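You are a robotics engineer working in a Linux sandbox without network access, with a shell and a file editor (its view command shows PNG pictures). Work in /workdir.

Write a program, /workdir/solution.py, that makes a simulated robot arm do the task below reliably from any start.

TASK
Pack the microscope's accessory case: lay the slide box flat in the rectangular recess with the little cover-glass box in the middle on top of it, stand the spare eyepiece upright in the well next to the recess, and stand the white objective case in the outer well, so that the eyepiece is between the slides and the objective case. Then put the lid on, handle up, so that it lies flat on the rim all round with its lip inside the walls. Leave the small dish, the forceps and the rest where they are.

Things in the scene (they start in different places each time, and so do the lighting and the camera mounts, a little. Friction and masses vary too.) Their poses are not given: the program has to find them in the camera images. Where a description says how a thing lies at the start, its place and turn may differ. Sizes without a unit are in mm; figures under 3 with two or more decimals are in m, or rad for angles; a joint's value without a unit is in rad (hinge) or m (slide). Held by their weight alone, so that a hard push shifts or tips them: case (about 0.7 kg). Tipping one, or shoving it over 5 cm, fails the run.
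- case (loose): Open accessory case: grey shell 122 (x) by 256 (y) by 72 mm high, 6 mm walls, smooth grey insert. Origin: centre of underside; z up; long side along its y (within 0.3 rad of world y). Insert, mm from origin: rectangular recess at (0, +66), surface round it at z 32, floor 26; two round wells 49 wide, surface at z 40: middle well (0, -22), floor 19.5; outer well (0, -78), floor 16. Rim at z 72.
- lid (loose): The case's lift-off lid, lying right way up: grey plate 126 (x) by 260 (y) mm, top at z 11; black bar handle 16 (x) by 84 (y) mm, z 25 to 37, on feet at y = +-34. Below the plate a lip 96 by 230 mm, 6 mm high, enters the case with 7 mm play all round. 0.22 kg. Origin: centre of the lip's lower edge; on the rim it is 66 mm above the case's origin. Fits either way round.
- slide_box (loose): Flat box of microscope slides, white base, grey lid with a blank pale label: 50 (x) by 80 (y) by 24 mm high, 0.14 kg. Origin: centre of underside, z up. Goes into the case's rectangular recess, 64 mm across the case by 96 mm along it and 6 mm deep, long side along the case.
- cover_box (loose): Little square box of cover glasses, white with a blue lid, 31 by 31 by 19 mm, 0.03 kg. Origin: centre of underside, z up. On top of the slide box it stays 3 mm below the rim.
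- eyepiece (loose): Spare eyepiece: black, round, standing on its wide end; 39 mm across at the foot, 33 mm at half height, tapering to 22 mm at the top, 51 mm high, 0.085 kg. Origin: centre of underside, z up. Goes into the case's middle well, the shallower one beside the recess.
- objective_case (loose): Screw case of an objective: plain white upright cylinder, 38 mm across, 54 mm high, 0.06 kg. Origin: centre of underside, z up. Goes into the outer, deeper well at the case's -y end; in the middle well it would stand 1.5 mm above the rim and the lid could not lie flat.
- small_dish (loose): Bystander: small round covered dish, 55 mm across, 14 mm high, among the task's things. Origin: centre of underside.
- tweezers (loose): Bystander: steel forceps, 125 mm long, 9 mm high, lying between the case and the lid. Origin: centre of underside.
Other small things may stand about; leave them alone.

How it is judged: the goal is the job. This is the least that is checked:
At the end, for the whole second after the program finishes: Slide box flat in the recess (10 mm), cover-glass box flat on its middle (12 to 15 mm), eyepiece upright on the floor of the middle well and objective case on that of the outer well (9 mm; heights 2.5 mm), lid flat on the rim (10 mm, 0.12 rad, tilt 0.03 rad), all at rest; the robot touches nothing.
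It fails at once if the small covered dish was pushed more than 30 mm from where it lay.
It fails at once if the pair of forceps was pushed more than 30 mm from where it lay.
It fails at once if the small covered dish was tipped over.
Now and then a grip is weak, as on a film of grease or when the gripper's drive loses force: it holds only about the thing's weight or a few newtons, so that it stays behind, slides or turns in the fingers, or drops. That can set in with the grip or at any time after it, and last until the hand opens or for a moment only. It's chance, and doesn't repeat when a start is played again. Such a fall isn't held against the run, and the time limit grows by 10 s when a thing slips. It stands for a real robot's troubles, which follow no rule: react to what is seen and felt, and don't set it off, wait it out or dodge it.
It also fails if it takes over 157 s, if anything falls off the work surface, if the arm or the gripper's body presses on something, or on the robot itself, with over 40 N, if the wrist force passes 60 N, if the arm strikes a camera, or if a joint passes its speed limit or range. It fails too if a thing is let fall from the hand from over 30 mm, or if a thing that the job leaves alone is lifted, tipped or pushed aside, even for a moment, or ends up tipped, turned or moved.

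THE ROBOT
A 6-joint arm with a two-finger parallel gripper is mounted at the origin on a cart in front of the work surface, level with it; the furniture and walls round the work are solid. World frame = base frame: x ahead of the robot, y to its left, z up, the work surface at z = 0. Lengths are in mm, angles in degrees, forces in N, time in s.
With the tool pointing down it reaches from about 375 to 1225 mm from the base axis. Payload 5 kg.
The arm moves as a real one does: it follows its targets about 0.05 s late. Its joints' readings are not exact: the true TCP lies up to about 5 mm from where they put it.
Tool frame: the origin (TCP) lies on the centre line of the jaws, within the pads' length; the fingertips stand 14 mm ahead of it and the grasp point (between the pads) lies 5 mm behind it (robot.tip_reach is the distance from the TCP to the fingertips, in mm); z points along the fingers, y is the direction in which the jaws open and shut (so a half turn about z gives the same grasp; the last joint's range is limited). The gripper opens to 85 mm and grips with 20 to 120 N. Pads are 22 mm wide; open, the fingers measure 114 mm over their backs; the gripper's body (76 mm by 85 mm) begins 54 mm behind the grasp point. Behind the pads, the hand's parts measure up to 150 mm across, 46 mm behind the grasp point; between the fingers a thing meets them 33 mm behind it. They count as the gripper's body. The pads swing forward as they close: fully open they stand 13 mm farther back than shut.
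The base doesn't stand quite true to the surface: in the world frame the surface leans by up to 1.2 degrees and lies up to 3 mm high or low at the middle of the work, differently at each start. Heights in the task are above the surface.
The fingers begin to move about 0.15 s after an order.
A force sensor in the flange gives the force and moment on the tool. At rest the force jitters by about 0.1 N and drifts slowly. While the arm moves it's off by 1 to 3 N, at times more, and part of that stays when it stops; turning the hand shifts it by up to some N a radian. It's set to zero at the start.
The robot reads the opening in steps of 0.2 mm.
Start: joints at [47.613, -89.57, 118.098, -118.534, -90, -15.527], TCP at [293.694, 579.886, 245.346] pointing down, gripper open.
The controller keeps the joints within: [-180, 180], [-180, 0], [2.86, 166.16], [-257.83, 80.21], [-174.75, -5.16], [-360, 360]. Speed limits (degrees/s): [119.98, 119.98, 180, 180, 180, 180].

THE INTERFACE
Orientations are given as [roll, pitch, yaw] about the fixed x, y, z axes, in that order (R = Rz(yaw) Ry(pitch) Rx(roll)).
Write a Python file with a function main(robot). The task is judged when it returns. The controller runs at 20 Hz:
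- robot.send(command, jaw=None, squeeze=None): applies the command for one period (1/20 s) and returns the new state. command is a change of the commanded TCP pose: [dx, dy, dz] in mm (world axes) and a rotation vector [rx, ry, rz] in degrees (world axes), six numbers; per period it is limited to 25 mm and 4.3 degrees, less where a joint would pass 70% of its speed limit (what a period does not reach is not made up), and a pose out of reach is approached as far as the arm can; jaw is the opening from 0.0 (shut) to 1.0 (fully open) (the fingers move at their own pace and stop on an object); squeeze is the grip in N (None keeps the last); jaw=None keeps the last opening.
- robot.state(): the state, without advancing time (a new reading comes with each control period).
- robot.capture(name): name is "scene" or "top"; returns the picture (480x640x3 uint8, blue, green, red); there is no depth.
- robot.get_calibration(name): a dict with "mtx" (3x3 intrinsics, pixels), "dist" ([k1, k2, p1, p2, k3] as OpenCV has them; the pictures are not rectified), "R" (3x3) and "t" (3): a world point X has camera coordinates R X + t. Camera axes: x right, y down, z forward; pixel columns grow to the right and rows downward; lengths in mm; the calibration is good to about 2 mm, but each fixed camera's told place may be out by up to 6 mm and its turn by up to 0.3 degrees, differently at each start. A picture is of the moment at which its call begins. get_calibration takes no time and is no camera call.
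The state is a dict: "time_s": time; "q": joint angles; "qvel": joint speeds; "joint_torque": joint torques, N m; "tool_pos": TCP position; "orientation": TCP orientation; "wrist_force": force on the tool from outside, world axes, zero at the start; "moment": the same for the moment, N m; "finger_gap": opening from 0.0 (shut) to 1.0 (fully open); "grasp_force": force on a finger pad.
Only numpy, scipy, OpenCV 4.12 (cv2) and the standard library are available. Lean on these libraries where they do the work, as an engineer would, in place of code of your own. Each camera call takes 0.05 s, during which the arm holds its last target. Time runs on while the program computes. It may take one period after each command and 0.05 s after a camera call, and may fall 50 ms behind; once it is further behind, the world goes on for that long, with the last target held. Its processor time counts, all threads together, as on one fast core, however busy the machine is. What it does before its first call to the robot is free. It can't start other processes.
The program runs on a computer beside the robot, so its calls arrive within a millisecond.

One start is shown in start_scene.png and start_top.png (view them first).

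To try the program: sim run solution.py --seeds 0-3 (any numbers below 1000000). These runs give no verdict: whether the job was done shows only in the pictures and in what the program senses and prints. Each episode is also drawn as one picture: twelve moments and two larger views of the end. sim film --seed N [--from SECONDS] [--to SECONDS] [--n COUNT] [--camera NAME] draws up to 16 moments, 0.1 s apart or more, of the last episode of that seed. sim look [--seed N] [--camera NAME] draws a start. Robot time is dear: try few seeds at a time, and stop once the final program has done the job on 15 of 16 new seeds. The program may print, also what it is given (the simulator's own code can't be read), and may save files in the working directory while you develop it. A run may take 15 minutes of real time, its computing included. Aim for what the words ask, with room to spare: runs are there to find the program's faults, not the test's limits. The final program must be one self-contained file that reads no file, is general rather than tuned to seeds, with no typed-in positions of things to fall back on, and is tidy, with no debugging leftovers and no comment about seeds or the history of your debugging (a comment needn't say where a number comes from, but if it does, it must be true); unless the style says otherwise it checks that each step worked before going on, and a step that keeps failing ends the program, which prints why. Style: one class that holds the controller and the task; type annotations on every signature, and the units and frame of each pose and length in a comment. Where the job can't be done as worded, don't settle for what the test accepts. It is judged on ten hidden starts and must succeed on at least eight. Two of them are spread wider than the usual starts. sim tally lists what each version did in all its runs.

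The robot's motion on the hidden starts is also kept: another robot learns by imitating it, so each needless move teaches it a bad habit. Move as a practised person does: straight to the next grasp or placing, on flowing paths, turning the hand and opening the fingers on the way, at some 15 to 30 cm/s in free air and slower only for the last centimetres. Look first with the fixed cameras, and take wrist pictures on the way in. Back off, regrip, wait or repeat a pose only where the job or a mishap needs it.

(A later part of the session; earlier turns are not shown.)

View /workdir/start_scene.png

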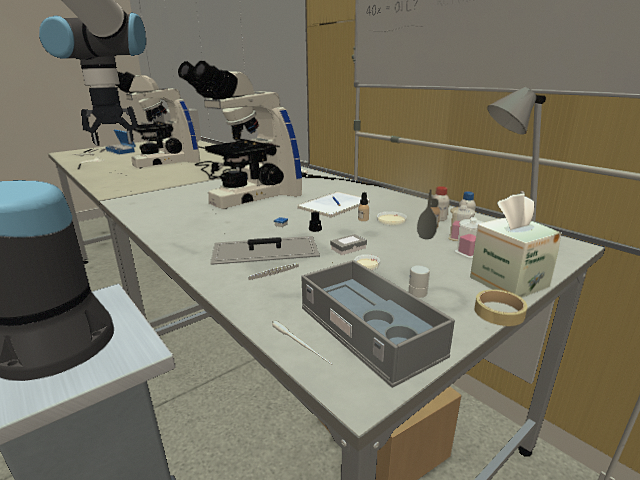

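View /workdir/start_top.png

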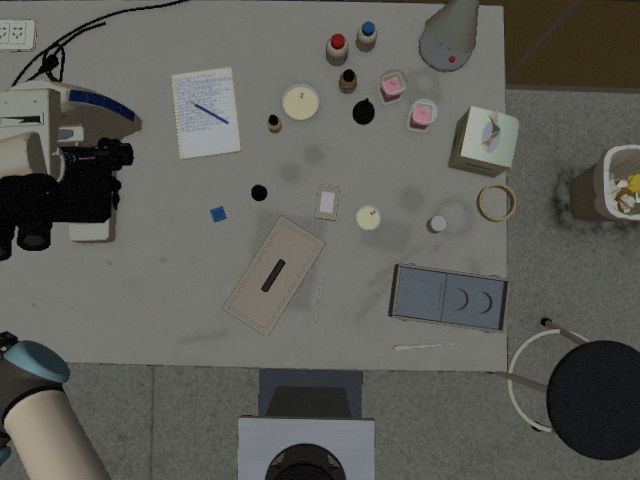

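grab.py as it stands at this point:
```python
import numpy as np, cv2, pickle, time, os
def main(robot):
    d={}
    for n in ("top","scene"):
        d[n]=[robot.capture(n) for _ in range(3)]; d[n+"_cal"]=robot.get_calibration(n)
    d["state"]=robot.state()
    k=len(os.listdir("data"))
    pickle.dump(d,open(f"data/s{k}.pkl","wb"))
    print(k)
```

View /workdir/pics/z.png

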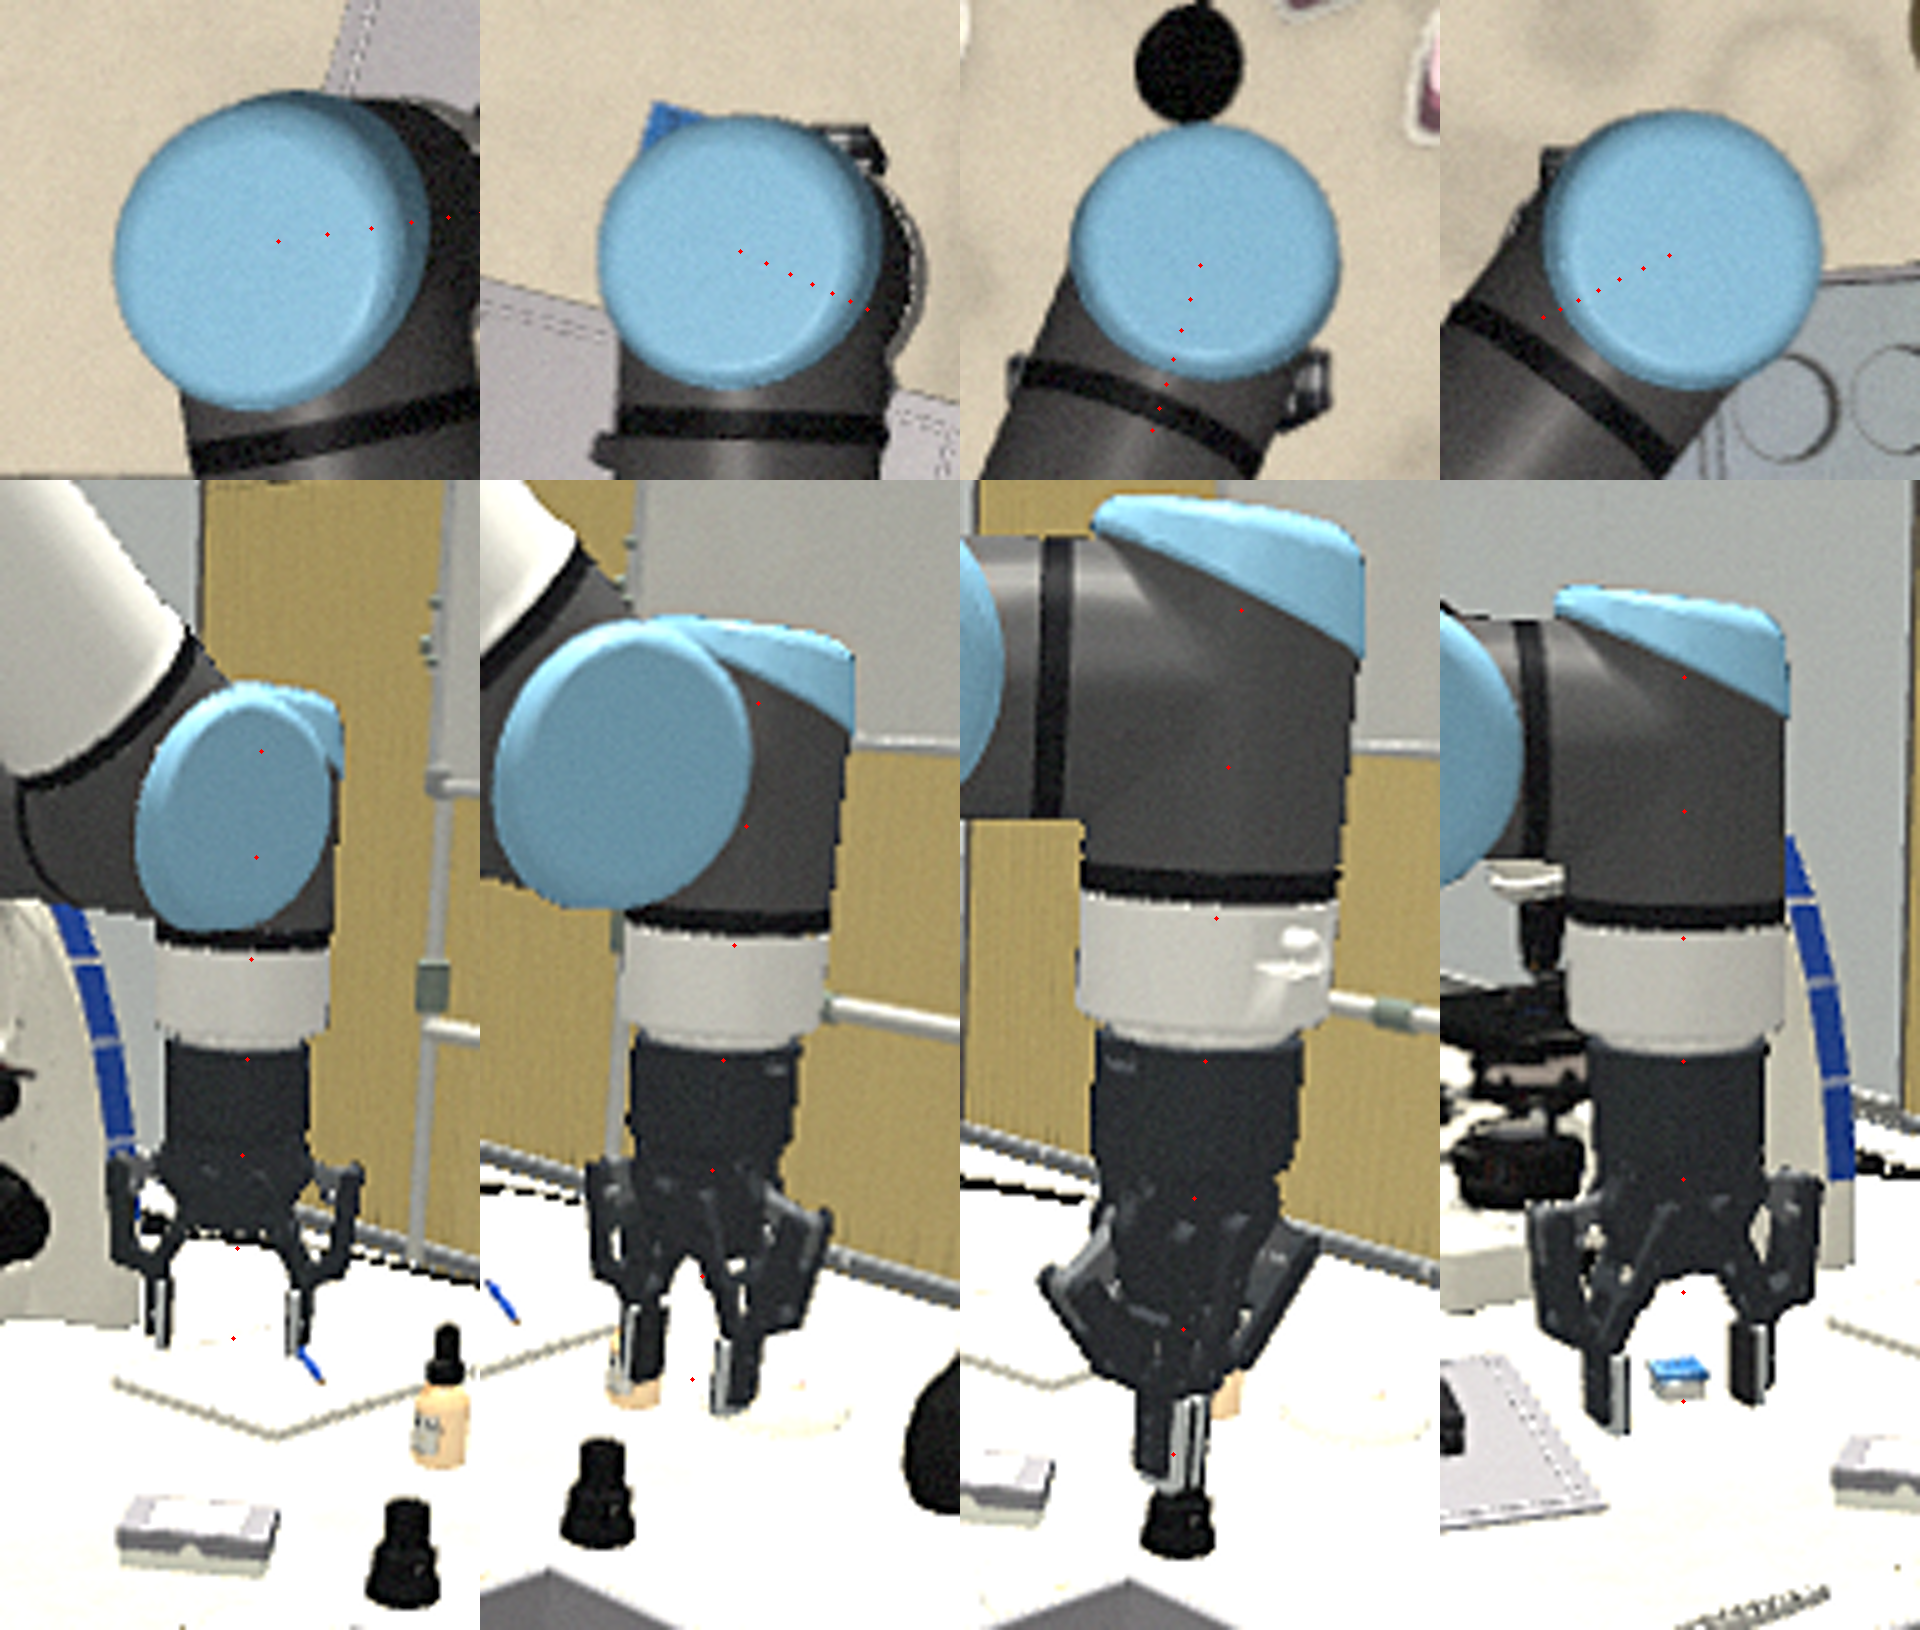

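```bash
cd /workdir; cat > p_head.py <<'E'
"""Pack the microscope's accessory case and put its lid on.

One Kalman filter holds the errors of both cameras and of the joint readings, the lean of the
work surface and the pose of every thing. It is fed with the edges of the things and of the
robot's own wrist in the pictures, so that the hand and the things end up in one frame.

Lengths are in mm, angles in degrees, forces in N, times in s. Frames:
  world    the robot's base frame
  surface  the world frame, tilted and lifted so that z = 0 is the work surface
  thing    origin in the middle of a thing's underside, z up, y along its long side
  tool     origin at the TCP, z along the fingers, y the direction in which the jaws move
A "pose" is a 4x4 matrix; a "place" is [x, y, z, yaw] in the surface frame.
"""
from typing import Any, Callable, Iterator

import cv2
import numpy as np
from scipy import fft
from scipy.spatial.transform import Rotation

Array = np.ndarray
Shape = dict[str, Any]

# Shapes, in mm in the thing's frame. The edges that show in a picture come from
#   boxes (width, length, z0, z1), frames (width, length, z, y): level rectangles,
#   drums (radius, z0, z1) and rings (radius, z, y): level circles.
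# walls (width, length, z0, z1, x, y) hide what is behind them; without walls the boxes do.
# key: the frames or rings by which it is first found from above; yaws: the turns to try.
SHAPES: dict[str, Shape] = {
    "case": dict(
        size=(122, 256, 72), boxes=[(122, 256, 0, 72)],
        frames=[(110, 244, 72, 0), (64, 96, 32, 66)], rings=[(24.5, 40, -22), (24.5, 40, -78)],
        walls=[(6, 256, 0, 72, -58, 0), (6, 256, 0, 72, 58, 0),
               (122, 6, 0, 72, 0, -125), (122, 6, 0, 72, 0, 125)],
        key=dict(frames=[(122, 256, 72, 0), (110, 244, 72, 0)]), yaws=range(-30, 31, 3)),
    "lid": dict(
        size=(126, 260, 37), frames=[(126, 260, 11, 0)], boxes=[(16, 84, 25, 37)],
        key=dict(frames=[(16, 84, 37, 0)]), yaws=range(-90, 90, 6)),
    "slide box": dict(
        size=(50, 80, 24), boxes=[(50, 80, 12, 24)], frames=[(30, 48, 24, 0)],
        key=dict(frames=[(50, 80, 24, 0), (30, 48, 24, 0)]), yaws=range(-90, 90, 9)),
    "cover box": dict(
        size=(31, 31, 19), boxes=[(31, 31, 12, 19)],
        key=dict(frames=[(31, 31, 19, 0)]), yaws=range(-45, 45, 15)),
    "eyepiece": dict(
        size=(39, 39, 51), drums=[(19.5, 0, 12), (16.5, 12, 31), (11, 31, 51)],
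        key=dict(rings=[(19.5, 8, 0)]), yaws=[0]),
    "objective case": dict(
        size=(38, 38, 54), drums=[(19, 0, 54)], key=dict(rings=[(19, 54, 0)]), yaws=[0]),
}

# The arm (a UR10e): Denavit-Hartenberg rows (d mm, a mm, alpha degrees), the last to the TCP.
LINKS = [(180.7, 0, 90), (0, -612.7, 0), (0, -571.55, 0),
         (174.15, 0, 90), (119.85, 0, -90), (275.05, 0, 0)]
# Marks on the wrist, in mm from the tool axis and behind the TCP.
CAP_RADIUS, CAP_SHOULDER, CAP_HEM, CAP_SLANT = 45.0, 326.0, 303.0, 19.0
BAND_RADIUS, BAND_TOP, MOUNT_RADIUS, MOUNT_TOP = 45.0, 208.0, 37.5, 158.5

# The filter's state: camera shifts (mm) and turns, joint offsets, the surface's height (mm) and
# lean, and [x, y, yaw] of each thing in the surface frame.
CAMERA = {"top": np.arange(0, 6), "scene": np.arange(6, 12)}
JOINTS = np.arange(12, 18)
SURFACE = np.arange(18, 21)
THING = {name: np.arange(21 + 3 * i, 24 + 3 * i) for i, name in enumerate(SHAPES)}
SIGMA = np.array(2 * [3, 3, 3, .15, .15, .15] + 6 * [.1] + [3, .7, .7] + len(SHAPES) * [5, 5, 5])

# The map in which things are looked for: the part of the surface ahead of the robot (mm).
MAP_ORIGIN, MAP_CELL, MAP_CELLS = np.array([240.0, -560.0]), 2.5, (288, 448)
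MAP_MIDDLE = MAP_ORIGIN + MAP_CELL * np.array(MAP_CELLS) / 2


def pose(shift: Any = (0, 0, 0), turn: Any = (0, 0, 0)) -> Array:
    """The pose with this shift (mm) and rotation vector (degrees), in the frame they are in."""
    matrix = np.eye(4)
    matrix[:3, :3] = cv2.Rodrigues(np.radians(np.asarray(turn, float)))[0]
    matrix[:3, 3] = shift
    return matrix


def moved(matrix: Array, points: Array) -> Array:
    """Points (mm) of a pose's own frame, in the frame that the pose is given in."""
    return points @ matrix[:3, :3].T + matrix[:3, 3]


def heading(yaw: Any) -> Array:
    """Level unit vectors [x, y] at these angles from the x axis."""
    return np.stack([np.cos(np.radians(yaw)), np.sin(np.radians(yaw))], -1)


def link_poses(joints: Array) -> list[Array]:
    """World poses of the arm's six links; the last is the tool's."""
    poses = [np.diag([-1.0, -1.0, 1.0, 1.0])]
    for angle, (d, a, alpha) in zip(joints, LINKS):
        poses.append(poses[-1] @ pose((0, 0, d), (0, 0, angle)) @ pose((a, 0, 0), (alpha, 0, 0)))
    return poses[1:]


def surface_pose(x: Array) -> Array:
    """World pose of the surface frame for the filter state x."""
    height, *lean = x[SURFACE]
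    return pose((*MAP_MIDDLE, height), (*lean, 0)) @ pose((*-MAP_MIDDLE, 0))


def line(start: Any, end: Any, step: float) -> Array:
    """Edge samples [point, direction] about `step` mm apart, in the frame of the two ends."""
    start, span = np.asarray(start, float), np.subtract(end, start)
    length = np.linalg.norm(span)
    count = max(round(length / step), 1)
    points = start + np.outer((np.arange(count) + .5) / count, span)
    return np.hstack([points, np.tile(span / length, (count, 1))])


def circle(radius: float, z: float, y: float, step: float) -> Array:
    """Edge samples of a level circle about (0, y, z), mm in the thing's frame."""
    out = heading(np.linspace(0, 360, round(2 * np.pi * radius / step), endpoint=False))
    zero = np.zeros(len(out))
    return np.column_stack([radius * out + (0, y), zero + z, -out[:, 1], out[:, 0], zero])


def flanks(radius: float, z0: float, z1: float, eye: Array, step: float) -> list[Array]:
    """Edge samples of an upright cylinder's two sides as seen from `eye` (mm, its own frame)."""
    side = np.array([-eye[1], eye[0]]) * radius / np.hypot(eye[0], eye[1])
    return [line((*s, z0), (*s, z1), step) for s in (side, -side)]


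def shape_edges(shape: Shape, eye: Array | None, step: float) -> Array:
    """Edge samples of a shape as seen from `eye` (mm, all in the thing's frame)."""
    edges = [circle(*ring, step) for ring in shape.get("rings", [])]
    frames = list(shape.get("frames", []))
    corners = np.array([(1, 1), (-1, 1), (-1, -1), (1, -1)]) / 2
    for width, length, z0, z1 in shape.get("boxes", []):
        frames += [(width, length, z0, 0), (width, length, z1, 0)]
        if abs(eye[2]) < np.hypot(eye[0], eye[1]):
            edges += [line((*c, z0), (*c, z1), step) for c in corners * (width, length)]
    for width, length, z, y in frames:
        ends = corners * (width, length) + (0, y)
        edges += [line((*ends[i - 1], z), (*ends[i], z), step) for i in range(4)]
    drums = shape.get("drums", [])
    for radius, z0, z1 in drums:
        foot, head = circle(radius, z0, 0, step), circle(radius, z1, 0, step)
        if z0 == 0:
            edges.append(foot[foot[:, :2] @ eye[:2] > 0])
        if len(drums) > 1:  # all black: only the outline shows
            steep = abs(eye[2]) > np.hypot(eye[0], eye[1])
            head = head[(head[:, :2] @ eye[:2] < 0) & (z0 == 0 if steep else z1 == drums[-1][2])]
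        edges.append(head)
        if abs(eye[2]) < np.hypot(eye[0], eye[1]):
            edges += flanks(radius, z0, z1, eye, step)
    return np.vstack(edges)


def hidden_by(shape: Shape, points: Array, eye: Array) -> Array:
    """Which points a shape hides from `eye` (mm, all in the thing's frame)."""
    walls = shape.get("walls") or [(*box, 0, 0) for box in shape.get("boxes", [])]
    walls = walls or [(1.4 * r, 1.4 * r, z0, z1, 0, 0) for r, z0, z1 in shape["drums"]]
    hidden = np.zeros(len(points), bool)
    for width, length, z0, z1, x, y in walls:
        low = np.array([x - width / 2, y - length / 2, z0]) + .1
        high = np.array([x + width / 2, y + length / 2, z1]) - .1
        a, b = (low - points) / (eye - points + 1e-9), (high - points) / (eye - points + 1e-9)
        hidden |= np.maximum(np.minimum(a, b).max(1), 0) < np.maximum(a, b).min(1)
    return hidden


def edge_field(picture: Array, faint: float) -> Array:
    """Per pixel a complex number: its angle is twice that of the edge's normal, and its size
    goes from 0 to 1 as the contrast (grey levels a pixel) passes `faint`."""
    picture = np.atleast_3d(picture).astype(np.float32)
    gx, gy = (np.atleast_3d(cv2.Sobel(picture, -1, *order, scale=1 / 8))
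              for order in ((1, 0), (0, 1)))
    xx, yy, xy = (np.einsum("ijk,ijk->ij", a, b) / picture.shape[2]
                  for a, b in ((gx, gx), (gy, gy), (gx, gy)))
    field = np.dstack([xx - yy, 2 * xy]) / (xx + yy + faint ** 2)[..., None]
    return cv2.GaussianBlur(field, (0, 0), .7).view(np.complex64)[..., 0]


def sample(picture: Array, pixels: Array) -> Array:
    """The picture's values at a two-dimensional array of [column, row] pixels."""
    return cv2.remap(picture, pixels.astype(np.float32), None, cv2.INTER_LINEAR,
                     borderMode=cv2.BORDER_REPLICATE)


def nearest_edges(picture: Array, pixels: Array, normals: Array, reach: float,
                  faint: float) -> tuple[Array, Array]:
    """How far along its normal (pixels) each pixel's edge lies, and how clear it is (0 to 1)."""
    steps = np.arange(-reach - 1, reach + 1.01, .25)
    across = pixels[:, None] + steps[:, None] * normals[:, None]
    along = normals[:, None, ::-1] * (1, -1)
    profile = np.atleast_3d(sum(sample(picture, across + k * along) for k in (-1, 0, 1)) / 3)
    contrast = np.sqrt(((profile[:, 6:] - profile[:, :-6]) ** 2).mean(2)) / 1.5
    steps, mid = steps[4:-4], contrast[:, 1:-1]
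    peaks = mid * ((mid >= contrast[:, :-2]) & (mid >= contrast[:, 2:]))
    best = np.argmax(np.sqrt(peaks) * np.exp(-(steps / reach) ** 2), 1)
    peak = peaks[np.arange(len(best)), best]
    return steps[best], peak ** 2 / (peak ** 2 + faint ** 2)

E
cat > p_see.py <<'E'

class Packer:
    """The controller and the task."""

    def __init__(self, robot: Any) -> None:
        self.robot = robot
        self.state = robot.state()
        self.calibration = {name: robot.get_calibration(name) for name in CAMERA}
        self.x = np.zeros(len(SIGMA))
        self.covariance = np.diag(SIGMA ** 2)
        self.rest: dict[str, float] = {}  # height of each standing thing, mm, surface frame
        self.pictures: dict[str, tuple[Array, Array]] = {}  # latest picture and its joint angles

    # ---------------------------------------------------------------- geometry

    def camera_pose(self, camera: str, x: Array) -> Array:
        """World pose of a camera, corrected by the filter state x."""
        told = np.eye(4)
        told[:3, :3] = self.calibration[camera]["R"].T
        told[:3, 3] = -told[:3, :3] @ self.calibration[camera]["t"]
        return told @ pose(*x[CAMERA[camera]].reshape(2, 3))

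    def project(self, camera: str, points: Array, x: Array) -> Array:
        """Pixels [column, row] of world points (mm)."""
        frame, told = self.camera_pose(camera, x), self.calibration[camera]
        local = (points - frame[:3, 3]) @ frame[:3, :3]
        flat = local[..., :2] / local[..., 2:]
        r2 = (flat ** 2).sum(-1, keepdims=True)
        k1, k2, _, _, k3 = told["dist"]
        flat = flat * (1 + r2 * (k1 + r2 * (k2 + r2 * k3)))
        return flat * told["mtx"].diagonal()[:2] + told["mtx"][:2, 2]

    def eye(self, camera: str, frame: Array) -> Array:
        """Where a camera is (mm) in the frame with this world pose."""
        return moved(np.linalg.inv(frame), self.camera_pose(camera, self.x)[:3, 3])

    def thing_pose(self, name: str, x: Array) -> Array:
        """World pose of a standing thing for the filter state x."""
        px, py, yaw = x[THING[name]]
        return surface_pose(x) @ pose((px, py, self.rest[name]), (0, 0, yaw))

    def place_of(self, name: str) -> Array:
        """The place of a standing thing."""
        return np.insert(self.x[THING[name]], 2, self.rest[name])

    def assume(self, name: str, place: Array) -> None:
        """Forget what was known of a thing and take it to stand at about this place."""
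        index = THING[name]
        self.x[index], self.rest[name] = place[[0, 1, 3]], place[2]
        self.covariance[index, :] = self.covariance[:, index] = 0
        self.covariance[index, index] = SIGMA[index] ** 2

    # ---------------------------------------------------------------- seeing

    def capture(self, camera: str) -> None:
        """Take a picture and note the joint angles that go with it."""
        joints = self.robot.state()["q"]
        self.pictures[camera] = (self.robot.capture(camera).astype(np.float32), joints)

    def fit(self, camera: str, picture: Array, edges: Array, frame: Callable[[Array], Array],
            index: Array, faint: float, least: float) -> float:
        """Match edge samples (mm, in the frame whose world pose is frame(x)) with a picture.
        Returns the share of them that is there; from `least` on the filter is updated."""
        def pixels_at(x: Array, ahead: float = 0.0) -> Array:
            return self.project(camera, moved(frame(x), edges[:, :3] + ahead * edges[:, 3:]), x)

        pixels = pixels_at(self.x)
        low, high = pixels.min(0).astype(int) - 20, pixels.max(0).astype(int) + 21
        if (low < 0).any() or (high > picture.shape[1::-1]).any():
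            return 0.0
        normals = (pixels_at(self.x, 1.0) - pixels)[:, ::-1] * (1, -1)
        normals /= np.linalg.norm(normals, axis=1, keepdims=True)
        slope = np.zeros((len(edges), 2, len(self.x)))
        for i in np.r_[CAMERA[camera], index]:
            slope[..., i] = (pixels_at(self.x + .01 * (np.arange(len(self.x)) == i)) - pixels) / .01

        # The best whole-pixel shift, within what the filter allows, is where the matching starts.
        spread = slope.mean(0) @ self.covariance @ slope.mean(0).T + .5 * np.eye(2)
        shifts = np.mgrid[-16:17, -16:17].reshape(2, -1).T
        distance = (shifts @ np.linalg.inv(spread) * shifts).sum(1)
        shifts, distance = shifts[distance < 16], distance[distance < 16]
        field = edge_field(picture[low[1]:high[1], low[0]:high[0]], faint)
        cells = np.rint(pixels - low).astype(int) + shifts[:, None]
        found = (field[cells[..., 1], cells[..., 0]] * (normals @ (1, -1j)) ** 2).real.mean(1)
        offset = shifts[np.argmax(found - .004 * distance)] + np.zeros_like(pixels)

        # An outline's errors are mostly common to its samples, so many samples count as few.
        rows = np.einsum("ni,nij->nj", normals, slope)
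        prior = np.linalg.inv(self.covariance)
        for reach in (3.0, 2.0, 1.5, 1.5):
            gap, clear = nearest_edges(picture, pixels + offset, normals, reach, faint)
            weight = clear / (1 + (2 * gap / reach) ** 2) * 80 / len(edges)
            covariance = np.linalg.inv(prior + rows.T * weight @ rows)
            change = covariance @ rows.T @ (weight * (gap + (offset * normals).sum(1)))
            offset = slope @ change
        support = float(np.mean(clear * np.exp(-gap ** 2)))
        if support >= least:
            self.x, self.covariance = self.x + change, covariance
        return support

    def behind_arm(self, camera: str, points: Array) -> Array:
        """Which world points (mm) the arm hides in a camera's latest picture."""
        links = link_poses(self.pictures[camera][1])
        elbow, wrist1, wrist2, wrist3, tcp = (link[:3, 3] for link in links[1:])
        out, down = links[2][:3, 2], links[5][:3, 2]
        limbs = [(elbow + 40 * out, wrist1 + 40 * out, 60), (wrist1, wrist2, 62),
                 (wrist2, wrist3, 58), (wrist3 - 30 * down, tcp - 30 * down, 62)]
        eye = self.camera_pose(camera, self.x)[:3, 3]
        rays = (points - eye) / np.linalg.norm(points - eye, axis=1, keepdims=True)
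        hidden = np.zeros(len(points), bool)
        for start, end, radius in limbs:
            balls = np.linspace(start, end, int(np.linalg.norm(end - start) / 30) + 2) - eye
            hidden |= ((balls ** 2).sum(1) - (rays @ balls.T) ** 2 < radius ** 2).any(1)
        return hidden

    def sight_thing(self, name: str, camera: str, least: float = .35) -> float | None:
        """Fit a thing to a camera's latest picture. Returns the share of its edges that is
        there, or None if too much of it is hidden to tell."""
        shape, frame = SHAPES[name], self.thing_pose(name, self.x)
        eye = self.eye(camera, frame)
        edges = shape_edges(shape, eye, 3 + shape["size"][1] / 60)
        edges = edges[~hidden_by(shape, edges[:, :3], eye)]
        points = moved(frame, edges[:, :3])
        hidden = self.behind_arm(camera, points)
        for other in self.rest.keys() - {name}:
            other_frame = self.thing_pose(other, self.x)
            hidden |= hidden_by(SHAPES[other], moved(np.linalg.inv(other_frame), points),
                                self.eye(camera, other_frame))
        if hidden.mean() > .4:
            return None
        return self.fit(camera, self.pictures[camera][0], edges[~hidden],
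                        lambda x: self.thing_pose(name, x), np.r_[SURFACE, THING[name]],
                        3.0 if camera == "top" else 6.0, least)

    def sight_wrist(self, camera: str) -> float:
        """Fit the wrist's marks to a camera's latest picture: from above its blue cap, from the
        side the bright band above the gripper. Returns the share of their edges that is there."""
        picture, joints = self.pictures[camera]

        def frame(x: Array) -> Array:
            """World pose of the wrist: at the TCP, z up the tool axis, y away from the arm."""
            wrist = link_poses(joints + x[JOINTS])[4]
            return wrist @ pose((0, 0, LINKS[5][0]), (180, 0, 0))

        eye = self.eye(camera, frame(self.x))
        if camera == "top":
            edges = circle(CAP_RADIUS, CAP_SHOULDER, 0, 4)
            near = edges[:, :2] @ eye[:2] > CAP_RADIUS ** 2
            edges[near, 2] = CAP_HEM - CAP_SLANT * edges[near, 1] / CAP_RADIUS
            blueness = (picture[..., 0] - picture[..., 2]) / (picture.sum(2) + 30)
            picture = 500 * np.clip(blueness, .02, .11)
        else:
            arcs = np.vstack([circle(BAND_RADIUS, BAND_TOP, 0, 4),
                              circle(MOUNT_RADIUS, MOUNT_TOP, 0, 4)])
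            facing = arcs[:, :2] @ eye[:2] / np.hypot(*arcs[:, :2].T) / np.hypot(*eye[:2])
            edges = np.vstack([arcs[facing > .5],
                               *flanks(BAND_RADIUS, MOUNT_TOP + 12, BAND_TOP + 10, eye, 4),
                               *flanks(MOUNT_RADIUS, MOUNT_TOP - 36, MOUNT_TOP - 4, eye, 4)])
        return self.fit(camera, picture, edges, frame, JOINTS, 12.0, .4)

    def surface_map(self) -> Array:
        """The latest top picture drawn onto the surface: rows along x, columns along y."""
        cells = np.moveaxis(np.indices(MAP_CELLS)[:, ::8, ::8] + 3.5, 0, -1)
        coarse = np.dstack([MAP_ORIGIN + MAP_CELL * cells, np.zeros(cells.shape[:2])])
        pixels = self.project("top", moved(surface_pose(self.x), coarse), self.x)
        return sample(self.pictures["top"][0], cv2.resize(pixels, MAP_CELLS[::-1]))

    def candidates(self, shape: Shape, chart: Array, spectrum: Array) -> list[Array]:
        """Likely places of a shape, best first, from a surface map and its edges' spectrum."""
        eye = self.eye("top", surface_pose(self.x))
        key = shape_edges(shape["key"], None, 1.0)
        grow = eye[2] / (eye[2] - key[0, 2])
        best, best_yaw = np.full(MAP_CELLS, -1.0, np.float32), np.zeros(MAP_CELLS)
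        for yaw in shape["yaws"]:
            turn = np.exp(1j * np.radians(yaw))
            spots = -(key[:, :2] @ (1, 1j)) * turn * grow / MAP_CELL
            kernel = np.zeros(MAP_CELLS, np.complex64)
            np.add.at(kernel, (np.rint(spots.real).astype(int), np.rint(spots.imag).astype(int)),
                      (key[:, 3:5] @ (1, 1j) * turn) ** 2 / len(key))
            score = fft.ifft2(spectrum * fft.fft2(kernel)).real
            best_yaw[score > best] = yaw
            best = np.maximum(best, score)
        cells = np.argwhere((best == cv2.dilate(best, np.ones((9, 9)))) & (best > .15))
        cells = sorted(map(tuple, cells), key=lambda cell: -best[cell])
        return [np.r_[eye[:2] + (MAP_ORIGIN + MAP_CELL * np.array(cell) - eye[:2]) / grow,
                      0, best_yaw[cell]] for cell in cells[:40]]

    def looks_like(self, name: str, table: Array) -> bool:
        """Whether the top of a thing, where it is taken to be, has the right colour next to the
        surface's colour `table`."""
        spots = np.array([(x, y, SHAPES[name]["size"][2]) for x in (-4, 0, 4) for y in (-8, 0, 8)])
        pixels = self.project("top", moved(self.thing_pose(name, self.x), spots), self.x)
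        tone = np.median(sample(self.pictures["top"][0], pixels[None])[0], 0) / table
        if name in ("lid", "eyepiece"):
            return tone.mean() < .6
        if name == "cover box":
            return tone[0] > 1.7 * tone[2]
        return name == "case" or (tone.mean() > .85 and tone.max() < 1.6 * tone.min())

    def find(self, names: list[str]) -> None:
        """Find things anywhere in the latest top picture."""
        chart = self.surface_map()
        table = np.median(chart[::4, ::4], (0, 1))
        spectrum = fft.fft2(edge_field(chart, 3.0))
        for name in names:
            trials = []
            for place in self.candidates(SHAPES[name], chart, spectrum):
                self.assume(name, place)
                if self.looks_like(name, table):
                    trials.append((self.sight_thing(name, "top", 2.0) or 0.0, place))
                if len(trials) == 3:
                    break
            support, place = max(trials, key=lambda trial: trial[0], default=(0.0, None))
            print(name, [(round(s,2), p[:2].round()) for s,p in trials]) #DBG
            if support < .4:
                raise RuntimeError(f"the {name} is not to be seen")
            self.assume(name, place)
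            self.sight_thing(name, "top")
E
cat > off.py <<'E'
import pickle,cv2,numpy as np,time,sys
cv2.setNumThreads(1)
exec(open('p_head.py').read()+open('p_see.py').read())
class Fake:
    def __init__(s,d): s.d=d
    def state(s): return s.d['state']
    def get_calibration(s,n): return s.d[n+'_cal']
    def capture(s,n): return s.d[n][0]
def overlay(p,cam,box,f):
    im=cv2.resize(p.pictures[cam][0][box[1]:box[3],box[0]:box[2]]*1.3,None,fx=f,fy=f,interpolation=cv2.INTER_CUBIC).clip(0,255).astype(np.uint8)
    for n in p.rest:
        fr=p.thing_pose(n,p.x); eye=p.eye(cam,fr); e=shape_edges(SHAPES[n],eye,6); e=e[~hidden_by(SHAPES[n],e[:,:3],eye)]
        for u in (p.project(cam,moved(fr,e[:,:3]),p.x)-box[:2]+.5)*f-.5: cv2.circle(im,tuple(np.rint(u).astype(int)),1,(0,0,255),-1)
    return im
if __name__=="__main__":
  for k in range(16):
    p=Packer(Fake(pickle.load(open(f"data/s{k}.pkl","rb")))); t=time.process_time()
    p.capture('top');p.capture('scene'); p.find(list(SHAPES)); t1=time.process_time()-t
    r=[p.sight_thing(n,'scene') for n in SHAPES]+[p.sight_wrist('scene')]
    print('==',k,round(t1,2),round(time.process_time()-t,2),[x and round(x,2) for x in r],p.x[:21].round(1))
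    cv2.imwrite(f"pics/o{k}.png",np.vstack([overlay(p,'top',(130,150,530,350),4),overlay(p,'scene',(130,190,530,390),4)]))
E
OMP_NUM_THREADS=1 python3 off.py
```

```text
case [(0.78, array([418., 281.])), (0.45, array([ 453., -271.])), (0.48, array([432., 338.]))]
lid [(0.93, array([ 455., -280.])), (0.14, array([465., 403.])), (0.14, array([433., 413.]))]
slide box [(0.82, array([556., 130.])), (0.5, array([583., 518.])), (0.49, array([583., 503.]))]
cover box [(0.96, array([ 591., -116.])), (0.56, array([798., 500.])), (0.59, array([911., 522.]))]
eyepiece [(0.87, array([622.,  47.])), (0.58, array([850.,  92.])), (0.74, array([947., -82.]))]
objective case [(0.71, array([657., 268.])), (0.62, array([ 864., -255.])), (0.41, array([583., 487.]))]
== 0 0.26 0.29 [0.75, 0.77, 0.9, 0.77, 0.89, 0.88, 0.8] [ 1.   0.8  0.7 -0.1 -0.   0.   0.1  2.   4.2 -0.2 -0.  -0.3 -0.1 -0.
 -0.1 -0.  -0.   0.   0.7  0.6 -0.2]
case [(0.63, array([ 447., -195.])), (0.24, array([388., 167.])), (0.3, array([ 331., -310.]))]
lid [(0.89, array([383., 175.])), (0.2, array([ 492., -319.])), (0.18, array([ 460., -326.]))]
slide box [(0.87, array([654., -81.])), (0.44, array([573., 506.])), (0.45, array([571., 523.]))]
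cover box [(0.95, array([ 578., -178.]))]
eyepiece [(0.8, array([559., 239.])), (0.6, array([838.,  97.])), (0.31, array([ 579., -179.]))]
objective case [(0.8, array([638.,  14.])), (0.65, array([ 854., -245.])), (0.48, array([571., 489.]))]
== 1 0.24 0.26 [0.76, 0.8, 0.9, None, 0.84, 0.83, 0.84] [ 2.1 -0.9  1.9  0.1  0.1  0.  -4.5 -1.4  4.4 -0.1 -0.   0.1  0.1 -0.1
 -0.  -0.   0.   0.  -3.   0.2  0.5]
case [(0.68, array([495., 173.])), (0.42, array([514., 240.])), (0.22, array([900., -16.]))]
lid [(0.9, array([ 474., -113.])), (0.16, array([545., 298.])), (0.16, array([513., 308.]))]
slide box [(0.8, array([644., 171.])), (0.5, array([582., 522.])), (0.52, array([585., 505.]))]
cover box [(0.93, array([677.,  63.])), (0.64, array([911., 524.]))]
eyepiece [(0.86, array([ 669., -147.])), (0.59, array([850.,  92.])), (0.74, array([950., -80.]))]
objective case [(0.69, array([ 584., -261.])), (0.57, array([ 865., -254.])), (0.47, array([582., 488.]))]
== 2 0.23 0.26 [0.78, 0.79, 0.83, 0.75, 0.85, 0.81, 0.84] [ 1.1  1.2  2.9 -0.  -0.  -0.1  1.9 -1.5  0.8 -0.1  0.2 -0.1 -0.  -0.
 -0.1 -0.  -0.   0.  -2.1  0.9 -0.4]
case [(0.79, array([ 482., -297.])), (0.41, array([452., 240.])), (0.66, array([ 480., -269.]))]
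lid [(0.85, array([452., 250.])), (0.21, array([ 472., -433.])), (0.41, array([ 506., -431.]))]
slide box [(0.81, array([629.,  51.])), (0.44, array([575., 511.])), (0.47, array([575., 496.]))]
cover box [(0.93, array([610., 256.])), (0.62, array([901., 522.]))]
eyepiece [(0.86, array([684., -50.])), (0.61, array([845.,  87.])), (0.3, array([609., 258.]))]
objective case [(0.71, array([ 598., -250.])), (0.45, array([ 485., -375.])), (0.61, array([ 860., -260.]))]
== 3 0.24 0.26 [0.71, 0.82, 0.79, 0.76, 0.8, None, 0.75] [-1.9  1.3  2.3  0.1 -0.   0.   3.6 -1.3 -3.5 -0.   0.1  0.1  0.  -0.
 -0.  -0.   0.   0.  -2.3  0.3 -1.1]
case [(0.65, array([466., 184.])), (0.43, array([ 504., -275.])), (0.42, array([482., 246.]))]
lid [(0.79, array([ 504., -285.])), (0.18, array([512., 306.])), (0.18, array([480., 316.]))]
slide box [(0.78, array([593., 162.])), (0.43, array([573., 518.])), (0.47, array([573., 503.]))]
cover box [(0.92, array([657., 251.])), (0.61, array([896., 522.]))]
eyepiece [(0.89, array([564., -92.])), (0.59, array([840.,  94.])), (0.37, array([659., 253.]))]
objective case [(0.73, array([ 636., -133.])), (0.61, array([ 852., -250.])), (0.42, array([573., 484.]))]
== 4 0.24 0.27 [0.76, 0.74, 0.83, 0.82, 0.8, 0.82, 0.78] [ 1.8 -0.  -3.2  0.1  0.  -0.1 -0.8 -0.1  5.2 -0.1  0.1  0.2  0.1  0.
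  0.   0.   0.   0.   0.  -0.4  0.5]
case [(0.66, array([ 435., -248.])), (0.39, array([ 426., -315.])), (0.21, array([897., -16.]))]
lid [(0.7, array([508., 264.])), (0.26, array([267.,  69.])), (0.28, array([267., -11.]))]
slide box [(0.79, array([683.,  68.])), (0.34, array([577., 515.])), (0.49, array([577., 500.]))]
cover box [(0.92, array([ 676., -210.])), (0.6, array([908., 522.]))]
eyepiece [(0.78, array([ 594., -371.])), (0.29, array([ 679., -212.])), (0.56, array([845.,  89.]))]
objective case [(0.73, array([588., 137.])), (0.58, array([ 855., -254.])), (0.4, array([579., 483.]))]
== 5 0.23 0.27 [0.68, 0.65, 0.87, 0.78, 0.8, 0.76, 0.82] [ 1.7 -0.1  2.4  0.  -0.  -0.2 -2.2 -2.2 -0.7 -0.1  0.3  0.1  0.  -0.
 -0.  -0.   0.   0.  -2.2  0.6 -0.3]
case [(0.68, array([432., 237.])), (0.38, array([437., 301.])), (0.22, array([896., -28.]))]
lid [(0.78, array([ 506., -288.])), (0.15, array([455., 371.])), (0.14, array([423., 374.]))]
slide box [(0.73, array([706., -94.])), (0.46, array([573., 515.])), (0.5, array([575., 498.]))]
cover box [(0.96, array([610., -97.])), (0.56, array([899., 522.]))]
eyepiece [(0.92, array([622.,  72.])), (0.63, array([843.,  92.])), (0.73, array([942., -82.]))]
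objective case [(0.73, array([ 650., -275.])), (0.6, array([ 859., -254.])), (0.42, array([573., 481.]))]
== 6 0.23 0.26 [0.7, 0.66, 0.86, 0.76, 0.91, 0.81, 0.82] [ 0.3 -0.8  1.   0.1 -0.   0.1  2.7  3.   0.1 -0.2  0.1  0.   0.1 -0.
 -0.   0.   0.   0.   1.6  0.2  0.4]
case [(0.63, array([ 474., -240.])), (0.6, array([ 478., -212.])), (0.32, array([ 462., -313.]))]
lid [(0.79, array([438., 112.])), (0.16, array([ 440., -370.])), (0.18, array([ 472., -375.]))]
slide box [(0.79, array([ 654., -172.])), (0.44, array([573., 518.])), (0.45, array([573., 501.]))]
cover box [(0.96, array([556., -69.])), (0.62, array([899., 520.]))]
eyepiece [(0.84, array([572., 268.])), (0.63, array([845.,  92.])), (0.36, array([557., -70.]))]
objective case [(0.75, array([681., -46.])), (0.62, array([ 861., -255.])), (0.44, array([573., 484.]))]
== 7 0.23 0.26 [0.78, 0.7, 0.89, None, 0.86, 0.87, 0.8] [-0.1 -1.6  0.7  0.  -0.   0.  -1.   0.3 -2.5 -0.1  0.1 -0.   0.1 -0.
 -0.   0.   0.   0.  -2.2  1.  -0.4]
case [(0.68, array([514., 151.])), (0.48, array([ 433., -192.])), (0.23, array([895., -19.]))]
lid [(0.8, array([ 431., -199.])), (0.3, array([265., -78.])), (0.21, array([484., 277.]))]
slide box [(0.81, array([ 656., -219.])), (0.49, array([578., 511.])), (0.5, array([575., 496.]))]
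cover box [(0.93, array([660., 259.])), (0.61, array([906., 518.])), (0.5, array([909., 547.]))]
eyepiece [(0.86, array([679.,  45.])), (0.6, array([845.,  87.])), (0.39, array([661., 261.]))]
objective case [(0.75, array([662., -50.])), (0.61, array([ 861., -257.])), (0.44, array([578., 480.]))]
== 8 0.24 0.26 [0.72, 0.68, 0.88, None, 0.89, 0.87, 0.78] [-0.2 -1.2 -1.1  0.   0.   0.1 -0.9  0.9 -2.3 -0.  -0.1  0.   0.  -0.
  0.   0.   0.   0.  -1.1 -0.1  0.1]
case [(0.63, array([ 490., -180.])), (0.44, array([462., 144.])), (0.21, array([903., -15.]))]
lid [(0.82, array([462., 151.])), (0.26, array([608., 462.])), (0.29, array([ 813., -338.]))]
slide box [(0.79, array([610., 233.])), (0.43, array([583., 516.])), (0.47, array([583., 501.]))]
cover box [(0.88, array([ 689., -220.])), (0.52, array([911., 520.])), (0.0, array([263., 550.]))]
eyepiece [(0.9, array([ 609., -154.])), (0.36, array([ 691., -221.])), (0.58, array([850.,  92.]))]
objective case [(0.68, array([ 866., -253.])), (0.77, array([ 696., -137.])), (0.66, array([ 933., -183.]))]
== 9 0.23 0.26 [0.75, 0.69, 0.77, 0.81, None, 0.83, 0.77] [ 0.6 -1.5 -2.4 -0.1 -0.1 -0.3 -1.1  2.2 -0.2 -0.1  0.4 -0.1  0.  -0.1
 -0.1 -0.  -0.   0.  -5.8 -0.1  0.3]
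case [(0.71, array([446., 262.])), (0.41, array([461., 323.])), (0.2, array([896., -13.]))]
lid [(0.84, array([ 550., -266.])), (0.16, array([487., 386.])), (0.15, array([455., 393.]))]
slide box [(0.82, array([671., 169.])), (0.51, array([578., 503.])), (0.52, array([578., 518.]))]
cover box [(0.96, array([689., -45.]))]
eyepiece [(0.87, array([ 679., -127.])), (0.58, array([845.,  94.])), (0.56, array([942., -80.]))]
objective case [(0.76, array([585., -66.])), (0.59, array([ 857., -251.])), (0.41, array([578., 486.]))]
== 10 0.23 0.26 [0.71, 0.8, 0.88, 0.78, 0.88, 0.73, 0.81] [ 2.  -0.6 -1.6 -0.  -0.   0.  -1.1  1.9  3.5 -0.2  0.  -0.1  0.  -0.
 -0.  -0.  -0.   0.   0.9  0.2  0.3]
case [(0.62, array([439., 224.])), (0.39, array([456., 288.])), (0.19, array([889.,  61.]))]
lid [(0.88, array([ 535., -265.])), (0.16, array([488., 345.])), (0.17, array([459., 353.]))]
slide box [(0.92, array([540.,  74.])), (0.52, array([567., 513.])), (0.5, array([567., 496.]))]
cover box [(0.95, array([ 657., -121.])), (0.63, array([893., 517.]))]
eyepiece [(0.85, array([701.,  72.])), (0.64, array([835.,  89.])), (0.47, array([ 659., -122.]))]
objective case [(0.79, array([603., -43.])), (0.62, array([ 852., -254.])), (0.52, array([567., 480.]))]
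== 11 0.21 0.24 [0.59, 0.77, 0.87, 0.81, 0.87, 0.83, 0.75] [ 0.1 -0.7  1.5  0.   0.1  0.1  0.3 -1.4  3.9  0.   0.1  0.2  0.1 -0.1
 -0.   0.   0.   0.  -2.1 -0.1 -0.3]
case [(0.71, array([ 465., -230.])), (0.6, array([ 470., -204.])), (0.48, array([465., 106.]))]
lid [(0.8, array([466., 112.])), (0.25, array([ 422., -358.])), (0.28, array([ 457., -365.]))]
slide box [(0.76, array([671.,  66.])), (0.52, array([577., 521.])), (0.52, array([580., 504.]))]
cover box [(0.91, array([ 588., -370.])), (0.56, array([903., 525.])), (0.59, array([770., 537.]))]
eyepiece [(0.79, array([639., 268.])), (0.64, array([845.,  94.])), (0.45, array([ 589., -370.]))]
objective case [(0.74, array([ 627., -228.])), (0.62, array([ 860., -252.])), (0.47, array([576., 485.]))]
== 12 0.22 0.25 [0.8, 0.77, 0.86, 0.72, 0.9, 0.85, 0.78] [-1.   0.5  1.   0.   0.1 -0.1 -1.3 -1.1  1.5  0.1  0.   0.3  0.  -0.
 -0.  -0.   0.   0.  -1.4 -0.4 -0.8]
case [(0.7, array([475., -92.])), (0.29, array([400., 287.])), (0.2, array([908., -16.]))]
lid [(0.85, array([395., 301.])), (0.23, array([611., 466.])), (0.29, array([ 816., -336.]))]
slide box [(0.76, array([674., 125.])), (0.46, array([583., 523.])), (0.48, array([585., 506.]))]
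cover box [(0.94, array([ 561., -301.])), (0.56, array([911., 530.]))]
eyepiece [(0.87, array([684., -47.])), (0.61, array([853.,  94.])), (0.72, array([950., -80.]))]
objective case [(0.76, array([ 612., -200.])), (0.63, array([ 868., -250.])), (0.45, array([583., 489.]))]
== 13 0.22 0.25 [0.82, 0.74, 0.84, 0.86, 0.9, 0.82, 0.81] [-2.   2.6  0.2 -0.   0.1 -0.   2.6  1.6  3.2  0.   0.  -0.  -0.1 -0.
 -0.1 -0.  -0.   0.  -2.   0.4  0.3]
case [(0.75, array([ 439., -216.])), (0.52, array([ 449., -261.])), (0.22, array([893., -12.]))]
lid [(0.9, array([583., 112.])), (0.23, array([ 481., -345.])), (0.22, array([ 449., -353.]))]
slide box [(0.83, array([ 636., -147.])), (0.45, array([570., 521.])), (0.56, array([ 874., -250.]))]
cover box [(0.92, array([ 625., -244.]))]
eyepiece [(0.83, array([ 562., -204.])), (0.64, array([843.,  99.])), (0.62, array([942., -75.]))]
objective case [(0.83, array([622., -41.])), (0.59, array([ 860., -247.])), (0.44, array([572., 487.]))]
== 14 0.22 0.25 [0.78, 0.59, 0.83, 0.79, None, 0.83, 0.79] [-0.8  0.1  2.3  0.1  0.1  0.1  0.9  1.2  4.9 -0.1  0.1  0.1  0.1 -0.1
 -0.1 -0.   0.   0.  -2.1 -0.3 -0.8]
case [(0.64, array([468., 307.])), (0.5, array([ 433., -166.])), (0.2, array([896., -17.]))]
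lid [(0.8, array([ 430., -171.])), (0.17, array([513., 431.])), (0.14, array([486., 439.]))]
slide box [(0.76, array([ 649., -258.])), (0.43, array([578., 520.])), (0.48, array([578., 505.]))]
cover box [(0.95, array([ 556., -212.]))]
eyepiece [(0.91, array([701.,  59.])), (0.64, array([845.,  94.])), (0.42, array([ 557., -214.]))]
objective case [(0.76, array([615., 128.])), (0.6, array([ 860., -251.])), (0.62, array([ 927., -181.]))]
== 15 0.22 0.24 [0.74, 0.72, 0.87, 0.83, 0.85, 0.88, 0.85] [ 0.9  0.6 -3.8  0.   0.   0.  -0.6 -1.7  3.5 -0.1 -0.   0.   0.  -0.
 -0.  -0.   0.   0.  -5.7  0.8 -0.4]
```

View /workdir/pics/o11.png

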